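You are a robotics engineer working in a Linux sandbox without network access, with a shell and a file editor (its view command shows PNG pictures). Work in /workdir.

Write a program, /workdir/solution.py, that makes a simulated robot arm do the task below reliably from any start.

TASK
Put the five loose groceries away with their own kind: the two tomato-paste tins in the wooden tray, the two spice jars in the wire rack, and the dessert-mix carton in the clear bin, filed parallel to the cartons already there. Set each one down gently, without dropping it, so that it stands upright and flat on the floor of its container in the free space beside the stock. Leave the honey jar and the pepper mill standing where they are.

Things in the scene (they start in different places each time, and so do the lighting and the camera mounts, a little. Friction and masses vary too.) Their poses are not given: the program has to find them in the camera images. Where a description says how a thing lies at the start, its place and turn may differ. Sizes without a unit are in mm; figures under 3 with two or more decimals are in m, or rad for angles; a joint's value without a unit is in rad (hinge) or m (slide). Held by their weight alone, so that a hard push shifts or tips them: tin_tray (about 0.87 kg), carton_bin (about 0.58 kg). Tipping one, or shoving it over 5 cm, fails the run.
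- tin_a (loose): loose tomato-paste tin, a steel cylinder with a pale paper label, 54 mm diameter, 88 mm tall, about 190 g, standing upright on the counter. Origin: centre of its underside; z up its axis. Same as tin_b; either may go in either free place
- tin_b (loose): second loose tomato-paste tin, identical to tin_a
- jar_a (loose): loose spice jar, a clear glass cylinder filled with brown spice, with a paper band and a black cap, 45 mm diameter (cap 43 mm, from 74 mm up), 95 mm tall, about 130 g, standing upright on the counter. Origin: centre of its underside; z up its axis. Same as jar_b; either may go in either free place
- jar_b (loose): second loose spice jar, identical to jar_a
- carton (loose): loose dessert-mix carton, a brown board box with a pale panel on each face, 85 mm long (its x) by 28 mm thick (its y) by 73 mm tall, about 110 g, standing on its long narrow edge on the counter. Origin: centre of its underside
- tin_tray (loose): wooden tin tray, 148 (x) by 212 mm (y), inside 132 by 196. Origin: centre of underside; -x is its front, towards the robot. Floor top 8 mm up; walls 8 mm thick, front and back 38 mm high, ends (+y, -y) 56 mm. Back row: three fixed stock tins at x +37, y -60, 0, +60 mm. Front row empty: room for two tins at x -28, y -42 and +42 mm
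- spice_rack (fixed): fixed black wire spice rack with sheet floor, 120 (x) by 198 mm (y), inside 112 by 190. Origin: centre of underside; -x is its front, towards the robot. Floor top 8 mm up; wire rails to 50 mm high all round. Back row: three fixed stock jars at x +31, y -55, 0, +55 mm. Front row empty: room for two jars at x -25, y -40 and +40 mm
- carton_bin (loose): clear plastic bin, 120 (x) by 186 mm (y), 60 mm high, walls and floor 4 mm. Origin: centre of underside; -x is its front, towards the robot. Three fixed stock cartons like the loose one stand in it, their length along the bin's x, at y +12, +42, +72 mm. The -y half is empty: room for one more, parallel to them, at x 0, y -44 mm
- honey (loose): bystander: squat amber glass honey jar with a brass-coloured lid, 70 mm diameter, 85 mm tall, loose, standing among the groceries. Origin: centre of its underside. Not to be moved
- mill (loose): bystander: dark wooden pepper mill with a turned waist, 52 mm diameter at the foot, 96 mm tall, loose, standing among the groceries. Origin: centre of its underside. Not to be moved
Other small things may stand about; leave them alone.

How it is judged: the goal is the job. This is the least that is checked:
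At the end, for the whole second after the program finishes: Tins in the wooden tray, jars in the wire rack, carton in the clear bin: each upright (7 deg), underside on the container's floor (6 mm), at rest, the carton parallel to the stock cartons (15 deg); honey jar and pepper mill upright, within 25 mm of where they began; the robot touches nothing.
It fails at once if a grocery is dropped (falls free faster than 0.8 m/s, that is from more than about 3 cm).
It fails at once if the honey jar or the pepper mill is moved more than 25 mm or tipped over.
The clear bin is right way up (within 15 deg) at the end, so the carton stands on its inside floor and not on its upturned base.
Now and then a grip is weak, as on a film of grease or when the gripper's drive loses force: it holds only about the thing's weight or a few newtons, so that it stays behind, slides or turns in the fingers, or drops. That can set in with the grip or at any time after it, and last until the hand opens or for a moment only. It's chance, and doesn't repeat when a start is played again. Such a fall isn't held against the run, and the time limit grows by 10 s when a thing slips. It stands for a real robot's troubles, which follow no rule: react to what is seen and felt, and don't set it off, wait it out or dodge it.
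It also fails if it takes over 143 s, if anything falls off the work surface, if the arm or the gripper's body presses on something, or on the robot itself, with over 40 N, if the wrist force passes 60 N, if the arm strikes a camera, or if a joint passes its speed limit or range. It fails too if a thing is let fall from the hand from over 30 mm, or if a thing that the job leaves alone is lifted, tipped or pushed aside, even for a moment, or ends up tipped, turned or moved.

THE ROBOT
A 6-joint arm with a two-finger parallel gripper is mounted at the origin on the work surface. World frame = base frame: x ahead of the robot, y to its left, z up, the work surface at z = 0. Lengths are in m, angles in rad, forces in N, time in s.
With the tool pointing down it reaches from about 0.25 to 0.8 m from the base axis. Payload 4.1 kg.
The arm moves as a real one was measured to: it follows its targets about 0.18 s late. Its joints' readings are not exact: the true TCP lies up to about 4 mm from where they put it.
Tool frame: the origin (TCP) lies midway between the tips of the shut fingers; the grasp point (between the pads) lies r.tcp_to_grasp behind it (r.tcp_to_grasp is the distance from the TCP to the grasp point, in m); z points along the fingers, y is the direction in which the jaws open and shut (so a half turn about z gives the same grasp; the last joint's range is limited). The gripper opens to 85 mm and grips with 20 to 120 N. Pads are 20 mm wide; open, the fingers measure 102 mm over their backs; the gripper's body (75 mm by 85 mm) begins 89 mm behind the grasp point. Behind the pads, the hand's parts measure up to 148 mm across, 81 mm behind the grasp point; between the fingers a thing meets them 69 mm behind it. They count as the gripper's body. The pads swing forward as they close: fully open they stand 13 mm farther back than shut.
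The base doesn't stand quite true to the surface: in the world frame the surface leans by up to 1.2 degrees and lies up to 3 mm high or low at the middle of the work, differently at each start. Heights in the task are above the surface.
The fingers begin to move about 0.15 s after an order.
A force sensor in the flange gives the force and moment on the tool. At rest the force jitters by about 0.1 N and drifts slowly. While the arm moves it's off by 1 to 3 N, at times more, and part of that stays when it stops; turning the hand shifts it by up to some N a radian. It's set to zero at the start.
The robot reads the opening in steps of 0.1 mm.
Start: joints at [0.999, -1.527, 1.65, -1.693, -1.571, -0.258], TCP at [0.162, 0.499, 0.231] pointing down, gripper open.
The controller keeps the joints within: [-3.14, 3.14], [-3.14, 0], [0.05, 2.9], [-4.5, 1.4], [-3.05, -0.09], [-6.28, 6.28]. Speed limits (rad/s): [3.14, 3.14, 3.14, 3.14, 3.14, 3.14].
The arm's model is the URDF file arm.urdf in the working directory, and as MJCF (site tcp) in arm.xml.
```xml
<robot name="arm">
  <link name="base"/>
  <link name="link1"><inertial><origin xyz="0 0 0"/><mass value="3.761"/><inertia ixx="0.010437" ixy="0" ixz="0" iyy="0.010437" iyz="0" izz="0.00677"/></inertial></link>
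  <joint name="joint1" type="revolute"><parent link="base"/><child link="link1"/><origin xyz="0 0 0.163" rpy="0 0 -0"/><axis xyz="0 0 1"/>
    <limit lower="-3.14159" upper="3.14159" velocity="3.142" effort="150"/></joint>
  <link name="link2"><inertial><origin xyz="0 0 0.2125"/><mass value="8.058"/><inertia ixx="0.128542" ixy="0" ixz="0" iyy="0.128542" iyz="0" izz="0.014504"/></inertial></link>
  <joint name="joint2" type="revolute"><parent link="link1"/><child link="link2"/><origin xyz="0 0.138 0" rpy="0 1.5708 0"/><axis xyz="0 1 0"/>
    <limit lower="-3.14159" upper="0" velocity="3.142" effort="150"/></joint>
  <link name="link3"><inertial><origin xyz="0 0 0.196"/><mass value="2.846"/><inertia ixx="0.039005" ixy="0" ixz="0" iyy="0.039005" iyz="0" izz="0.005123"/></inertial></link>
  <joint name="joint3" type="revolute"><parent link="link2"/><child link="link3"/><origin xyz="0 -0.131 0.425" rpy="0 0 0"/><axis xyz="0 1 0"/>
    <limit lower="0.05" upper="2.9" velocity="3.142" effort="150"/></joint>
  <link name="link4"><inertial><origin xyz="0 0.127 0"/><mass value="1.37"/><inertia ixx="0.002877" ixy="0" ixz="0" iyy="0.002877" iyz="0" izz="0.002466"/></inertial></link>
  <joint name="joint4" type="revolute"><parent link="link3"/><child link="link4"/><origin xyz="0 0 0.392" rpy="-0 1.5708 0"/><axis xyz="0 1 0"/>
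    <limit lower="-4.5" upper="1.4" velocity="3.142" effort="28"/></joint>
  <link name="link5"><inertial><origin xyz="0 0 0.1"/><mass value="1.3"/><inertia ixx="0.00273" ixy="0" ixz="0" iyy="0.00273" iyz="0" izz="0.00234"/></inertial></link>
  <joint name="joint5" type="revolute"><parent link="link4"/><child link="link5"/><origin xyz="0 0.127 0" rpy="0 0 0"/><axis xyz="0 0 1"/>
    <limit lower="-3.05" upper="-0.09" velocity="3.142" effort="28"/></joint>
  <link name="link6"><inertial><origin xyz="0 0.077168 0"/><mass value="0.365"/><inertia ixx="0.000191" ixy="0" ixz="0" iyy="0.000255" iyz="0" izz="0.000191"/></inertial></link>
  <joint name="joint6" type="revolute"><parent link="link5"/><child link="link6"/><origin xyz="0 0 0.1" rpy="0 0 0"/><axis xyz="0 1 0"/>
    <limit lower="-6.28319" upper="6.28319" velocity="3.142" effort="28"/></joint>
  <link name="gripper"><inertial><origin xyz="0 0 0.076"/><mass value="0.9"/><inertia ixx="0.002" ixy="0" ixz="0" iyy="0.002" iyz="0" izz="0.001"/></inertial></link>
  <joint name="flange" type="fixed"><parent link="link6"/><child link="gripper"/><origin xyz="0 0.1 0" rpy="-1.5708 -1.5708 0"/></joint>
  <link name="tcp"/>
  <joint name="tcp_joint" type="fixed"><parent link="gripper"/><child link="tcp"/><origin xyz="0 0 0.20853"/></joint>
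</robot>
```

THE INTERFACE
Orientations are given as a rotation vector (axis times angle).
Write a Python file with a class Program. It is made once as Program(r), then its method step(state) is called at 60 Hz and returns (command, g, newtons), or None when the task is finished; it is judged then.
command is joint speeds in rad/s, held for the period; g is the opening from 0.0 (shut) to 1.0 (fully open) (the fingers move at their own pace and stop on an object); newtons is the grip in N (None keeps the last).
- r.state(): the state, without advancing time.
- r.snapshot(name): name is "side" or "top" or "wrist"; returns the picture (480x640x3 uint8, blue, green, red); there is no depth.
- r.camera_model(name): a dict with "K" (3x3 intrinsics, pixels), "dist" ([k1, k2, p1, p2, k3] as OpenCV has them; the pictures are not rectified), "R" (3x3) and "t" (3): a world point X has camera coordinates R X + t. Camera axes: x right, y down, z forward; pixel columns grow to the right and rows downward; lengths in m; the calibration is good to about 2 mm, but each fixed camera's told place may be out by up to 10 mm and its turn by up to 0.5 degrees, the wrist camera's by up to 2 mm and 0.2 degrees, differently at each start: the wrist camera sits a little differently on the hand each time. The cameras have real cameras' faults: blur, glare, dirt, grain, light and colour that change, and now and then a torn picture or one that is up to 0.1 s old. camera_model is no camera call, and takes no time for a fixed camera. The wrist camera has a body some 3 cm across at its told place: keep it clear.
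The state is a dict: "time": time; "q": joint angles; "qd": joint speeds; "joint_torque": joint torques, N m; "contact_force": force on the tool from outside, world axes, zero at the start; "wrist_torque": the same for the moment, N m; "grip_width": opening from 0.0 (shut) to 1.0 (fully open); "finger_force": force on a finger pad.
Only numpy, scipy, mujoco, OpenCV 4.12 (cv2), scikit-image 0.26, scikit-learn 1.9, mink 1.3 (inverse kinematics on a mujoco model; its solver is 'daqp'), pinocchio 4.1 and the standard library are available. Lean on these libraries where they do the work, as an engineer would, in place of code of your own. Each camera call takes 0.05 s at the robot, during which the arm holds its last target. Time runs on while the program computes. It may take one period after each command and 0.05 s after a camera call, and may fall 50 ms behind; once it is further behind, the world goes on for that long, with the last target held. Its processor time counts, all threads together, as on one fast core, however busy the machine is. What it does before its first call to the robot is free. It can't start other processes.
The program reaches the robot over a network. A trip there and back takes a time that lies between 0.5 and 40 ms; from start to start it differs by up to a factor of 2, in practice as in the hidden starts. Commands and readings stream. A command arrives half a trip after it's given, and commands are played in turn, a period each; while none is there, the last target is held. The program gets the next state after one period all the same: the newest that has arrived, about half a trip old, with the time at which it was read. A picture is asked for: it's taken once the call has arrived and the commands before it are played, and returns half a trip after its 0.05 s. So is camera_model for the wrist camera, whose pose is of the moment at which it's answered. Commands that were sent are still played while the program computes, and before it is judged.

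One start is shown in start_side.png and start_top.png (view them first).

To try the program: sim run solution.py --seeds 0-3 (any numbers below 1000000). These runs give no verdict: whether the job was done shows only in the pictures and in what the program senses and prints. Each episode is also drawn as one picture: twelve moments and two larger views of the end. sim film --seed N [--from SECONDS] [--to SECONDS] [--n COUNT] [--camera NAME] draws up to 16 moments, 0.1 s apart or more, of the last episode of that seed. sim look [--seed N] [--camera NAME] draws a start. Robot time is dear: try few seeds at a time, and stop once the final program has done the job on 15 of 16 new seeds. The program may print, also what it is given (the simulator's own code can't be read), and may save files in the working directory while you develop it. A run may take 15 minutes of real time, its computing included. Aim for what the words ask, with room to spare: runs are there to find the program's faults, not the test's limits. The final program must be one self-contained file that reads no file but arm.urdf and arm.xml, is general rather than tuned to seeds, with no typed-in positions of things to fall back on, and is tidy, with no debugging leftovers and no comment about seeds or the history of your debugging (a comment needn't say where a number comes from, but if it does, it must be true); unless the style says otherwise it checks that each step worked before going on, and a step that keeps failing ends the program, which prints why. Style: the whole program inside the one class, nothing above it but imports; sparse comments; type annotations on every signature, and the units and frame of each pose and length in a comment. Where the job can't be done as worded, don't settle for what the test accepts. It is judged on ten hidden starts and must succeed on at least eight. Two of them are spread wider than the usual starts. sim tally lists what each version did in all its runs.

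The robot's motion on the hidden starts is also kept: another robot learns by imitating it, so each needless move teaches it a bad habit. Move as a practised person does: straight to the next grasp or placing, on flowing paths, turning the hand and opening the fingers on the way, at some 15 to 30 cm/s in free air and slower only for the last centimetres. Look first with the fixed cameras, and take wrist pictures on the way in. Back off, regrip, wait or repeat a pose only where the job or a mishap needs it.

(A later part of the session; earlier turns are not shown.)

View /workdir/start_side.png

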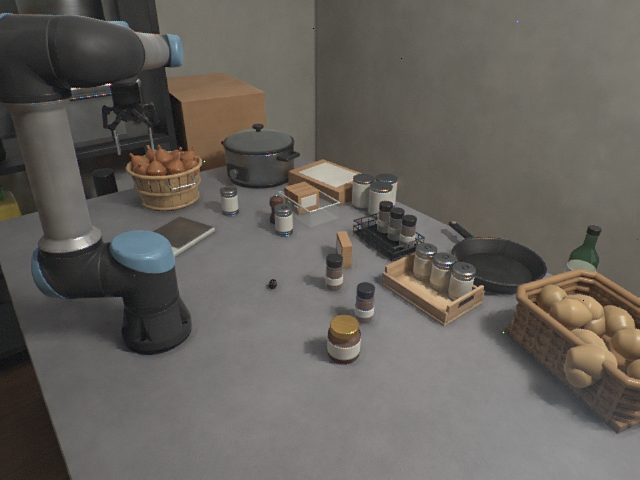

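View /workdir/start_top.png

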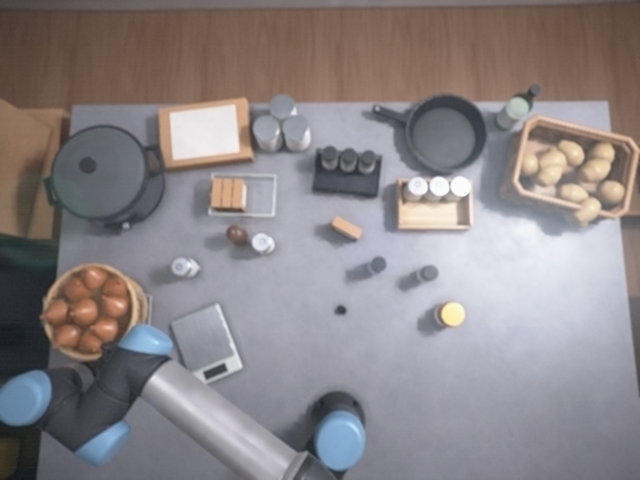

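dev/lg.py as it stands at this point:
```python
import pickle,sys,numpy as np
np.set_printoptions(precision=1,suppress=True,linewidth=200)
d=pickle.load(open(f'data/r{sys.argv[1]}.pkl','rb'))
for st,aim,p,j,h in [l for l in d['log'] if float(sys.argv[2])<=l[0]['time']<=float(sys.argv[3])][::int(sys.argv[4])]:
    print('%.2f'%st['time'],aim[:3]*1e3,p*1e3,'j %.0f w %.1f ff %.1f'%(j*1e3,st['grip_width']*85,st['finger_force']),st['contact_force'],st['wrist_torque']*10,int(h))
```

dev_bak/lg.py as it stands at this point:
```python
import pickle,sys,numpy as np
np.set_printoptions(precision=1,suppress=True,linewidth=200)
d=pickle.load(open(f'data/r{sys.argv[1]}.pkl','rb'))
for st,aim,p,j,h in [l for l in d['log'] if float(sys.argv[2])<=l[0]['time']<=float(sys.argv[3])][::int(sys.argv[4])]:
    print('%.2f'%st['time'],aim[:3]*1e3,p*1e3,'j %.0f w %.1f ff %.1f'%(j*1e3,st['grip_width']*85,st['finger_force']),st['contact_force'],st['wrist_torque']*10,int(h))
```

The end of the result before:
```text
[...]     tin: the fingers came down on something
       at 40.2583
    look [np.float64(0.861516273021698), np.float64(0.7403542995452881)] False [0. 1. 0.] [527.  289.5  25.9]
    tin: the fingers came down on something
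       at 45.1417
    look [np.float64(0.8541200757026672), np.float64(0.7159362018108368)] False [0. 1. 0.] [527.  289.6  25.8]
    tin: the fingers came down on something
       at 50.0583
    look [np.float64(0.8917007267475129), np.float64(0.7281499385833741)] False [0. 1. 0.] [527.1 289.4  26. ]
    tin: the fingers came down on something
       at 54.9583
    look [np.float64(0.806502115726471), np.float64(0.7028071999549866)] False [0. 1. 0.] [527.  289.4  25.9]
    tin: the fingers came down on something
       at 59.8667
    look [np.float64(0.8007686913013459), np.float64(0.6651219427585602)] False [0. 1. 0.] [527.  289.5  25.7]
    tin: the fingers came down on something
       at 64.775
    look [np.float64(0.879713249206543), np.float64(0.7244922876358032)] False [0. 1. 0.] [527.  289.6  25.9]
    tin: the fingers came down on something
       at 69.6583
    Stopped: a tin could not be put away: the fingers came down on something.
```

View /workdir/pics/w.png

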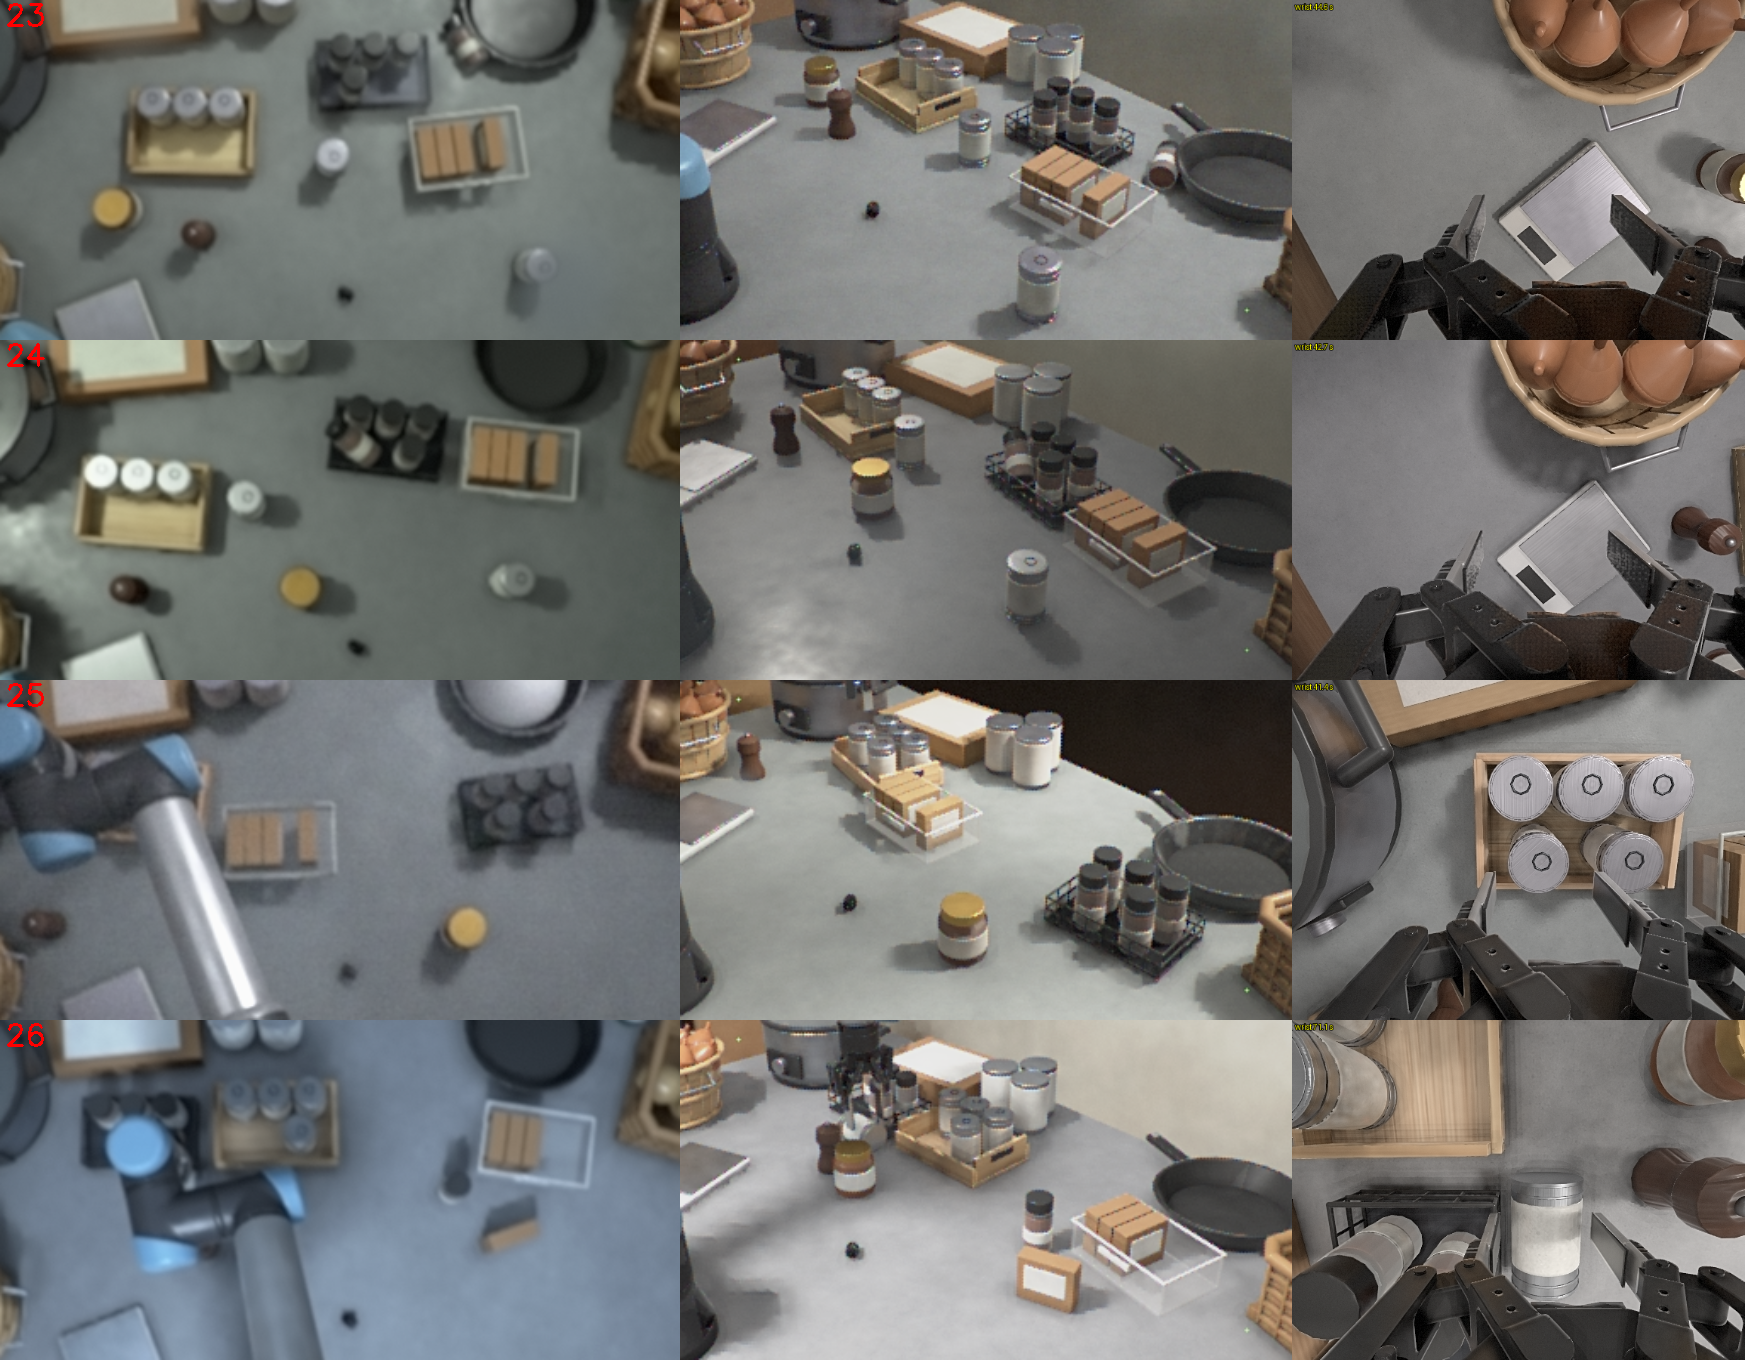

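```bash
cd /workdir; awk '/^seed 23:/{p=1} /^seed 24:/{p=0} p' run.log | sed -n 8,34p | cut -c1-150; python3 dev/lg.py 23 11.7 14.8 4; python3 dev/lg.py 25 24.3 25.6 4; python3 - <<'E'
import pickle,numpy as np
for s in (23,25):
    L=pickle.load(open(f'/workdir/data/r{s}.pkl','rb'))['log'];l=max(L,key=lambda l:np.linalg.norm(l[0]['contact_force']));print(s,l[0]['time'],l[0]['contact_force'])
E
```

```text
    6.71 measure rack [2.6 3.5 1.6] [ 0.   0.  -0.2] z 1.4 sc 0.30 sup 0.62
    6.94 load jar [ 1.3 -0.4  2.7] [-0.1 -0.6  0. ] z 127.2 sc 0.51 sup 0.00
    7.09 load jar [ 1.3 -0.4  2.7] [-0.1 -0.6  0. ] z 127.2 sc 0.51 sup 1.00
    7.11 measure rack [-3.   0.9  1.7] [0.  0.  0.6] z 2.7 sc 0.37 sup 0.76
    8.11 touch jar w 43.1 ff 26.4 3.8557618319407307 [-1.   0.2  5.1] [ 3.8 -1.6  1.2]
    8.43 measure jar [-1.1 -0.9  3. ] [-0. -0.  0.] z 13.2 sc 0.35 sup 0.78
    10.09 measure carton [ 1.7 -4.   0.5] [ 0.   0.  -1.1] z 1.2 sc 0.55 sup 0.59
    10.36 measure carton [1.  2.  1.6] [ 0.   0.  -3.7] z 2.5 sc 0.65 sup 0.86
    11.71 grip carton w 27.2 ff 24.5  [-0.1  0.3  3.1] [10.7 -7.   0.3]
    carton: the grip is weak
       at 11.9917
    12.49 touch carton w 26.8 ff 33.2 3.4667709838579372 [-0.4  0.9  3.1] [10.7 -7.   0.3]
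    12.81 measure carton [ 0.2 -1.3  3.2] [ 0.  -0.   0.3] z 4.1 sc 0.81 sup 0.84
    13.32 grip carton w 27.2 ff 26.0  [-7.2  9.4 36. ] [10.7 -7.   0.3]
    carton: the grip is weak
       at 13.4917
    13.88 touch carton w 27.6 ff 10.8 -0.18934441929947116 [ 0.3 -0.2  2.6] [10.7 -7.   0.3]
    14.19 measure carton [ 0.8 -1.2  3.9] [-0.  -0.   0.3] z 4.7 sc 0.85 sup 0.77
    14.71 grip carton w 27.2 ff 24.6  [0.5 0.6 0.6] [10.7 -7.   0.3]
    16.26 load carton [2.4 0.6 8.7] [ 0.  -0.4 -0.1] z 134.0 sc 0.71 sup 0.00
    16.29 measure bin [5.9 3.7 2.9] [0.  0.  0.2] z 5.2 sc 0.71 sup 0.74
    16.41 load carton [2.3 0.8 8.1] [ 0.1 -0.1 -0. ] z 121.1 sc 0.61 sup 0.00
    16.44 measure bin [-0.1 -0.2  0.6] [0. 0. 0.] z 4.6 sc 0.80 sup 0.77
    17.64 touch carton w 27.2 ff 25.2 1.1460985720112422 [0.9 0.7 2.6] [  9.1 -10.1   1. ]
    17.96 measure carton [ 1.8 -0.8  2.5] [ 0.  -0.   0.1] z 10.6 sc 0.88 sup 0.86
    19.61 measure jar [-1.4  4.9 -0. ] [0. 0. 0.] z 5.7 sc 0.79 sup 0.78
    20.81 grip jar w 43.2 ff 25.6  [-0.6 -0.   3.2] [  9.8 -10.    0.9]
11.71 [ 417.7 -199.4   27.9] [ 417.7 -199.5   28. ] j 0 w 27.2 ff 24.5 [-6.3 -7.7  3.4] [1.8 1.2 0.3] 1
11.78 [ 417.7 -199.4   28.4] [ 417.7 -199.5   28. ] j 0 w 27.2 ff 24.5 [-6.4 -7.8  3.2] [1.8 1.3 0.3] 1
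11.84 [ 417.7 -199.4   30.9] [ 417.6 -199.4   28. ] j 0 w 27.2 ff 24.6 [-5.5 -8.2 -0.8] [ 0.6 -0.6  0.4] 1
11.91 [ 417.7 -199.4   36.2] [ 417.5 -199.3   29.2] j 0 w 27.2 ff 24.8 [-5.8 -8.3 -0.9] [ 0.6 -0.6  0.5] 1
11.97 [ 417.7 -199.4   44.8] [ 417.4 -199.3   32.4] j 0 w 27.7 ff 7.8 [-6.1 -8.3 -1.6] [ 0.4 -0.4  0.4] 1
12.04 [ 417.4 -199.3   33.7] [ 417.4 -199.3   38.6] j 0 w 26.8 ff 32.4 [-6.4 -7.2 -2.4] [0.6 0.4 0.4] 1
12.11 [ 417.5 -199.3   33.5] [ 418.2 -199.9   41.7] j 0 w 26.8 ff 32.4 [-5.2 -7.8  1.4] [-0.2 -1.   0.5] 1
12.18 [ 417.6 -199.4   33.2] [ 417.8 -199.5   38.7] j 0 w 26.8 ff 32.4 [-6.5 -7.6 -2.3] [ 0.2 -0.2  0.5] 1
12.24 [ 417.6 -199.4   32.8] [ 417.5 -199.3   36.1] j 0 w 26.8 ff 32.4 [-6.5 -8.1 -1.6] [ 0.3 -0.3  0.4] 1
12.31 [ 417.7 -199.4   32.1] [ 417.5 -199.3   34.4] j 0 w 26.8 ff 32.4 [-5.9 -8.2 -1.1] [ 0.2 -0.4  0.4] 1
12.38 [ 417.7 -199.4   31.2] [ 417.6 -199.4   33.1] j 0 w 26.8 ff 32.4 [-6.2 -7.7 -1. ] [ 0.1 -0.5  0.5] 1
12.44 [ 417.7 -199.4   30.3] [ 417.6 -199.4   32.1] j 0 w 26.8 ff 32.4 [-5.1 -8.2 -0.8] [ 0.3 -0.5  0.2] 1
12.51 [ 417.6 -199.4   31.3] [ 417.6 -199.4   31.1] j 43 w 26.8 ff 34.3 [-10.7  -3.7  16.1] [ 9.4 12.3  0.3] 0
12.57 [ 417.6 -199.4   31.3] [ 418.  -199.8   31.1] j 43 w 26.8 ff 35.0 [-11.2  -2.9  21.6] [12.8 16.1  0.1] 0
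12.64 [ 417.6 -199.4   31.3] [ 418.  -199.7   31.2] j 43 w 26.8 ff 33.3 [-5.5 -7.4  6.4] [0.6 0.5 0.4] 0
12.71 [ 417.6 -199.4   31.3] [ 417.7 -199.5   31.1] j 43 w 34.0 ff 0.0 [-5.4 -7.6 -0.3] [ 0.3 -0.2  0.4] 0
12.84 [ 417.6 -199.4   31.3] [ 417.6 -199.4   31.2] j 43 w 42.9 ff 0.0 [-5.5 -7.3 -0.5] [ 0.1 -0.3  0.4] 0
12.91 [ 417.5 -199.5   31. ] [ 417.6 -199.4   31.3] j 33 w 42.9 ff 0.0 [-5.4 -7.4 -0.7] [ 0.1 -0.3  0.3] 0
12.97 [ 417.3 -199.7   30.4] [ 417.5 -199.5   31.1] j 28 w 42.9 ff 0.0 [-5.4 -7.6 -0.8] [ 0.2 -0.3  0.4] 0
13.04 [ 417.1 -200.    29.6] [ 417.4 -199.6   30.8] j 24 w 40.3 ff 0.0 [-5.6 -7.4 -0.7] [ 0.3 -0.4  0.3] 0
13.11 [ 416.9 -200.2   28.9] [ 417.3 -199.8   30.1] j 21 w 30.8 ff 0.0 [-5.7 -7.2 -0.6] [ 0.2 -0.4  0.5] 0
13.18 [ 416.7 -200.5   28.3] [ 417.1 -200.1   29.6] j 0 w 27.2 ff 24.3 [-10.8  -1.5  20.4] [16.1 13.1  0.3] 0
13.24 [ 416.6 -200.6   27.9] [ 417.4 -200.5   29.5] j 0 w 27.2 ff 25.1 [-11.5   0.1  28.1] [23.2 16.8 -0.1] 0
13.31 [ 416.6 -200.6   27.9] [ 417.5 -200.8   29.4] j 0 w 27.2 ff 25.9 [-12.6   1.8  35.2] [29.2 21.1 -0.2] 0
13.38 [ 416.6 -200.6   28.2] [ 417.4 -200.9   29.1] j 0 w 27.1 ff 26.2 [-5.7 -7.7  1.9] [ 1.6 -2.4  0.5] 1
13.44 [ 416.6 -200.6   30. ] [ 416.9 -200.7   28.4] j 0 w 27.4 ff 13.8 [-5.6 -8.7  0.6] [ 0.4 -2.1  0.5] 1
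13.51 [ 416.6 -200.6   28.7] [ 416.5 -200.5   28.8] j 0 w 27.6 ff 11.4 [-6.3 -8.6 -2. ] [ 0.2 -0.3  0.5] 1
13.57 [ 416.6 -200.6   28.5] [ 416.6 -200.5   30.7] j 0 w 27.6 ff 11.0 [-5.3 -8.2 -0. ] [ 0.  -0.5  0.5] 1
13.64 [ 416.6 -200.6   28.3] [ 416.7 -200.6   30.4] j 0 w 27.6 ff 10.9 [-5.5 -8.2 -1.8] [ 0.2 -0.3  0.4] 1
13.71 [ 416.6 -200.6   27.9] [ 416.6 -200.6   29.5] j 0 w 27.6 ff 10.9 [-5.9 -8.2 -2.4] [ 0.1 -0.2  0.3] 1
13.78 [ 416.6 -200.6   27.3] [ 416.5 -200.6   28.7] j 0 w 27.6 ff 10.9 [-5.4 -8.3 -1.6] [ 0.1 -0.3  0.2] 1
13.84 [ 416.6 -200.6   26.6] [ 416.6 -200.6   28. ] j 0 w 27.6 ff 10.7 [-5.5 -8.   0.5] [ 1.2 -0.4  0.3] 1
13.91 [ 416.6 -200.6   27.7] [ 416.7 -200.6   27.3] j 44 w 27.6 ff 10.9 [-5.8 -8.7  0.7] [ 1.  -0.7  0.2] 0
13.97 [ 416.6 -200.6   27.7] [ 416.6 -200.6   26.8] j 44 w 27.6 ff 11.0 [-5.7 -9.1  0.2] [ 0.3 -1.2  0.3] 0
14.04 [ 416.6 -200.6   27.7] [ 416.5 -200.5   27. ] j 44 w 28.1 ff 0.3 [-5.9 -8.8 -0.5] [ 0.6 -0.2  0.3] 0
14.18 [ 416.6 -200.6   27.7] [ 416.6 -200.6   27.5] j 44 w 43.4 ff 0.0 [-6.  -8.  -0.3] [ 0.2 -0.4  0.4] 0
14.24 [ 416.6 -200.6   27.7] [ 416.6 -200.6   27.6] j 39 w 43.6 ff 0.0 [-5.9 -8.3 -0.5] [ 0.2 -0.3  0.5] 0
14.31 [ 416.5 -200.7   27.7] [ 416.6 -200.6   27.6] j 30 w 43.6 ff 0.0 [-6.1 -8.4 -0.7] [ 0.2 -0.3  0.4] 0
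14.38 [ 416.4 -200.9   27.7] [ 416.6 -200.7   27.6] j 27 w 43.6 ff 0.0 [-6.1 -8.3 -0.6] [ 0.2 -0.4  0.6] 0
14.44 [ 416.2 -201.2   27.8] [ 416.5 -200.8   27.7] j 24 w 36.4 ff 0.0 [-6.  -8.2 -0.6] [ 0.3 -0.5  0.4] 0
14.51 [ 416.1 -201.4   27.8] [ 416.3 -201.    27.7] j 20 w 29.3 ff 0.0 [-5.9 -7.9 -0.3] [ 0.2 -0.4  0.6] 0
14.57 [ 416.  -201.5   27.8] [ 416.3 -201.2   27.9] j 0 w 27.2 ff 24.7 [-5.2 -7.1  1.2] [ 2.7 -1.8  0.4] 0
14.64 [ 415.9 -201.6   27.9] [ 416.1 -201.4   27.9] j 0 w 27.2 ff 24.6 [-5.5 -7.1  0.8] [ 1.5 -1.4  0.4] 0
14.71 [ 415.9 -201.6   27.9] [ 416.  -201.5   27.9] j 0 w 27.2 ff 24.6 [-5.3 -7.5 -0. ] [ 1.1 -1.3  0.4] 1
14.78 [ 415.9 -201.6   28.4] [ 416.  -201.6   27.9] j 0 w 27.2 ff 24.6 [-5.5 -7.4  0.3] [ 1.1 -1.2  0.3] 1
24.30 [510.4 -60.7  51. ] [510.7 -60.8  51.3] j 0 w 43.1 ff 25.1 [-0.8  0.2  5.6] [ 0.5 -0.3 -0.2] 0
24.37 [510.4 -60.7  51. ] [510.7 -60.8  51.3] j 0 w 43.1 ff 25.1 [-0.8  0.5  5.7] [ 0.5 -0.4 -0.1] 1
24.43 [510.4 -60.7  51.5] [510.7 -60.8  51.3] j 0 w 43.1 ff 25.4 [-0.4  0.2  3.8] [-0.8 -1.8 -0.1] 1
24.50 [510.4 -60.7  54. ] [510.4 -60.7  51.3] j 0 w 44.4 ff 4.5 [-0.7 -0.1 -0.1] [-0.8  0.2 -0. ] 1
24.57 [510.3 -60.6  52. ] [510.2 -60.6  52.3] j 0 w 44.4 ff 4.3 [-0.5 -0.  -0.4] [-0.4 -0.2  0. ] 1
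24.63 [510.3 -60.6  51.8] [510.4 -60.7  54.8] j 0 w 44.4 ff 4.0 [-0.1  1.2  1.7] [-0.2 -0.1  0. ] 1
24.70 [510.3 -60.7  51.6] [510.5 -60.8  54.4] j 0 w 44.4 ff 4.1 [-0.3  1.2  0.7] [-0.9 -0.5 -0.1] 1
24.77 [510.4 -60.7  51.2] [510.4 -60.7  53.2] j 0 w 44.4 ff 4.2 [-0.5  1.   0.7] [-0.9 -0.4 -0.1] 1
24.83 [510.4 -60.7  50.6] [510.4 -60.7  52.3] j 0 w 44.4 ff 4.3 [-0.1  1.3  0.9] [-1.  -0.3 -0. ] 1
24.90 [510.4 -60.7  49.9] [510.4 -60.7  51.5] j 0 w 44.4 ff 4.4 [-1.1  1.2  1.1] [-0.7 -0.4 -0.1] 1
24.97 [510.4 -60.7  49.2] [510.4 -60.7  50.6] j 0 w 44.4 ff 4.5 [-0.8  1.1  1.2] [-0.8 -0.5 -0.1] 1
25.03 [510.4 -60.7  48.6] [510.4 -60.7  49.8] j 0 w 44.4 ff 4.6 [-0.5  1.1  1.5] [-0.9 -0.4 -0.1] 1
25.10 [510.4 -60.7  48.2] [510.4 -60.7  49.1] j 0 w 44.4 ff 4.7 [-0.5  1.3  1.8] [-1.  -0.4 -0.1] 1
25.17 [510.4 -60.7  48. ] [510.4 -60.7  48.6] j 0 w 44.4 ff 4.7 [-0.6  0.6  1.8] [-1.  -0.4 -0. ] 1
25.23 [510.4 -60.7  48. ] [510.4 -60.8  48.3] j 0 w 44.4 ff 4.8 [-0.2  0.8  1.5] [-1.  -0.4  0. ] 1
25.30 [510.4 -60.7  48.1] [510.4 -60.7  48.1] j 60 w 44.4 ff 4.8 [-0.3  1.   1.6] [-1.1 -0.3 -0. ] 0
25.37 [510.4 -60.7  48.1] [510.4 -60.7  48. ] j 60 w 44.4 ff 4.8 [-0.3  0.9  1.7] [-0.9 -0.4 -0.1] 0
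25.43 [510.4 -60.7  48.1] [510.4 -60.7  48. ] j 60 w 44.4 ff 4.7 [-0.1  0.9  1.1] [-0.6 -0.5  0.1] 0
25.57 [510.4 -60.7  48.1] [510.4 -60.7  48.1] j 60 w 59.9 ff 0.0 [-0.3  0.8  1.1] [-0.4 -0.3 -0. ] 0
23 13.3417 [-12.78622443   2.01456697  36.56161748]
25 33.75 [ 0.5947043   3.07344625 22.86189933]
```

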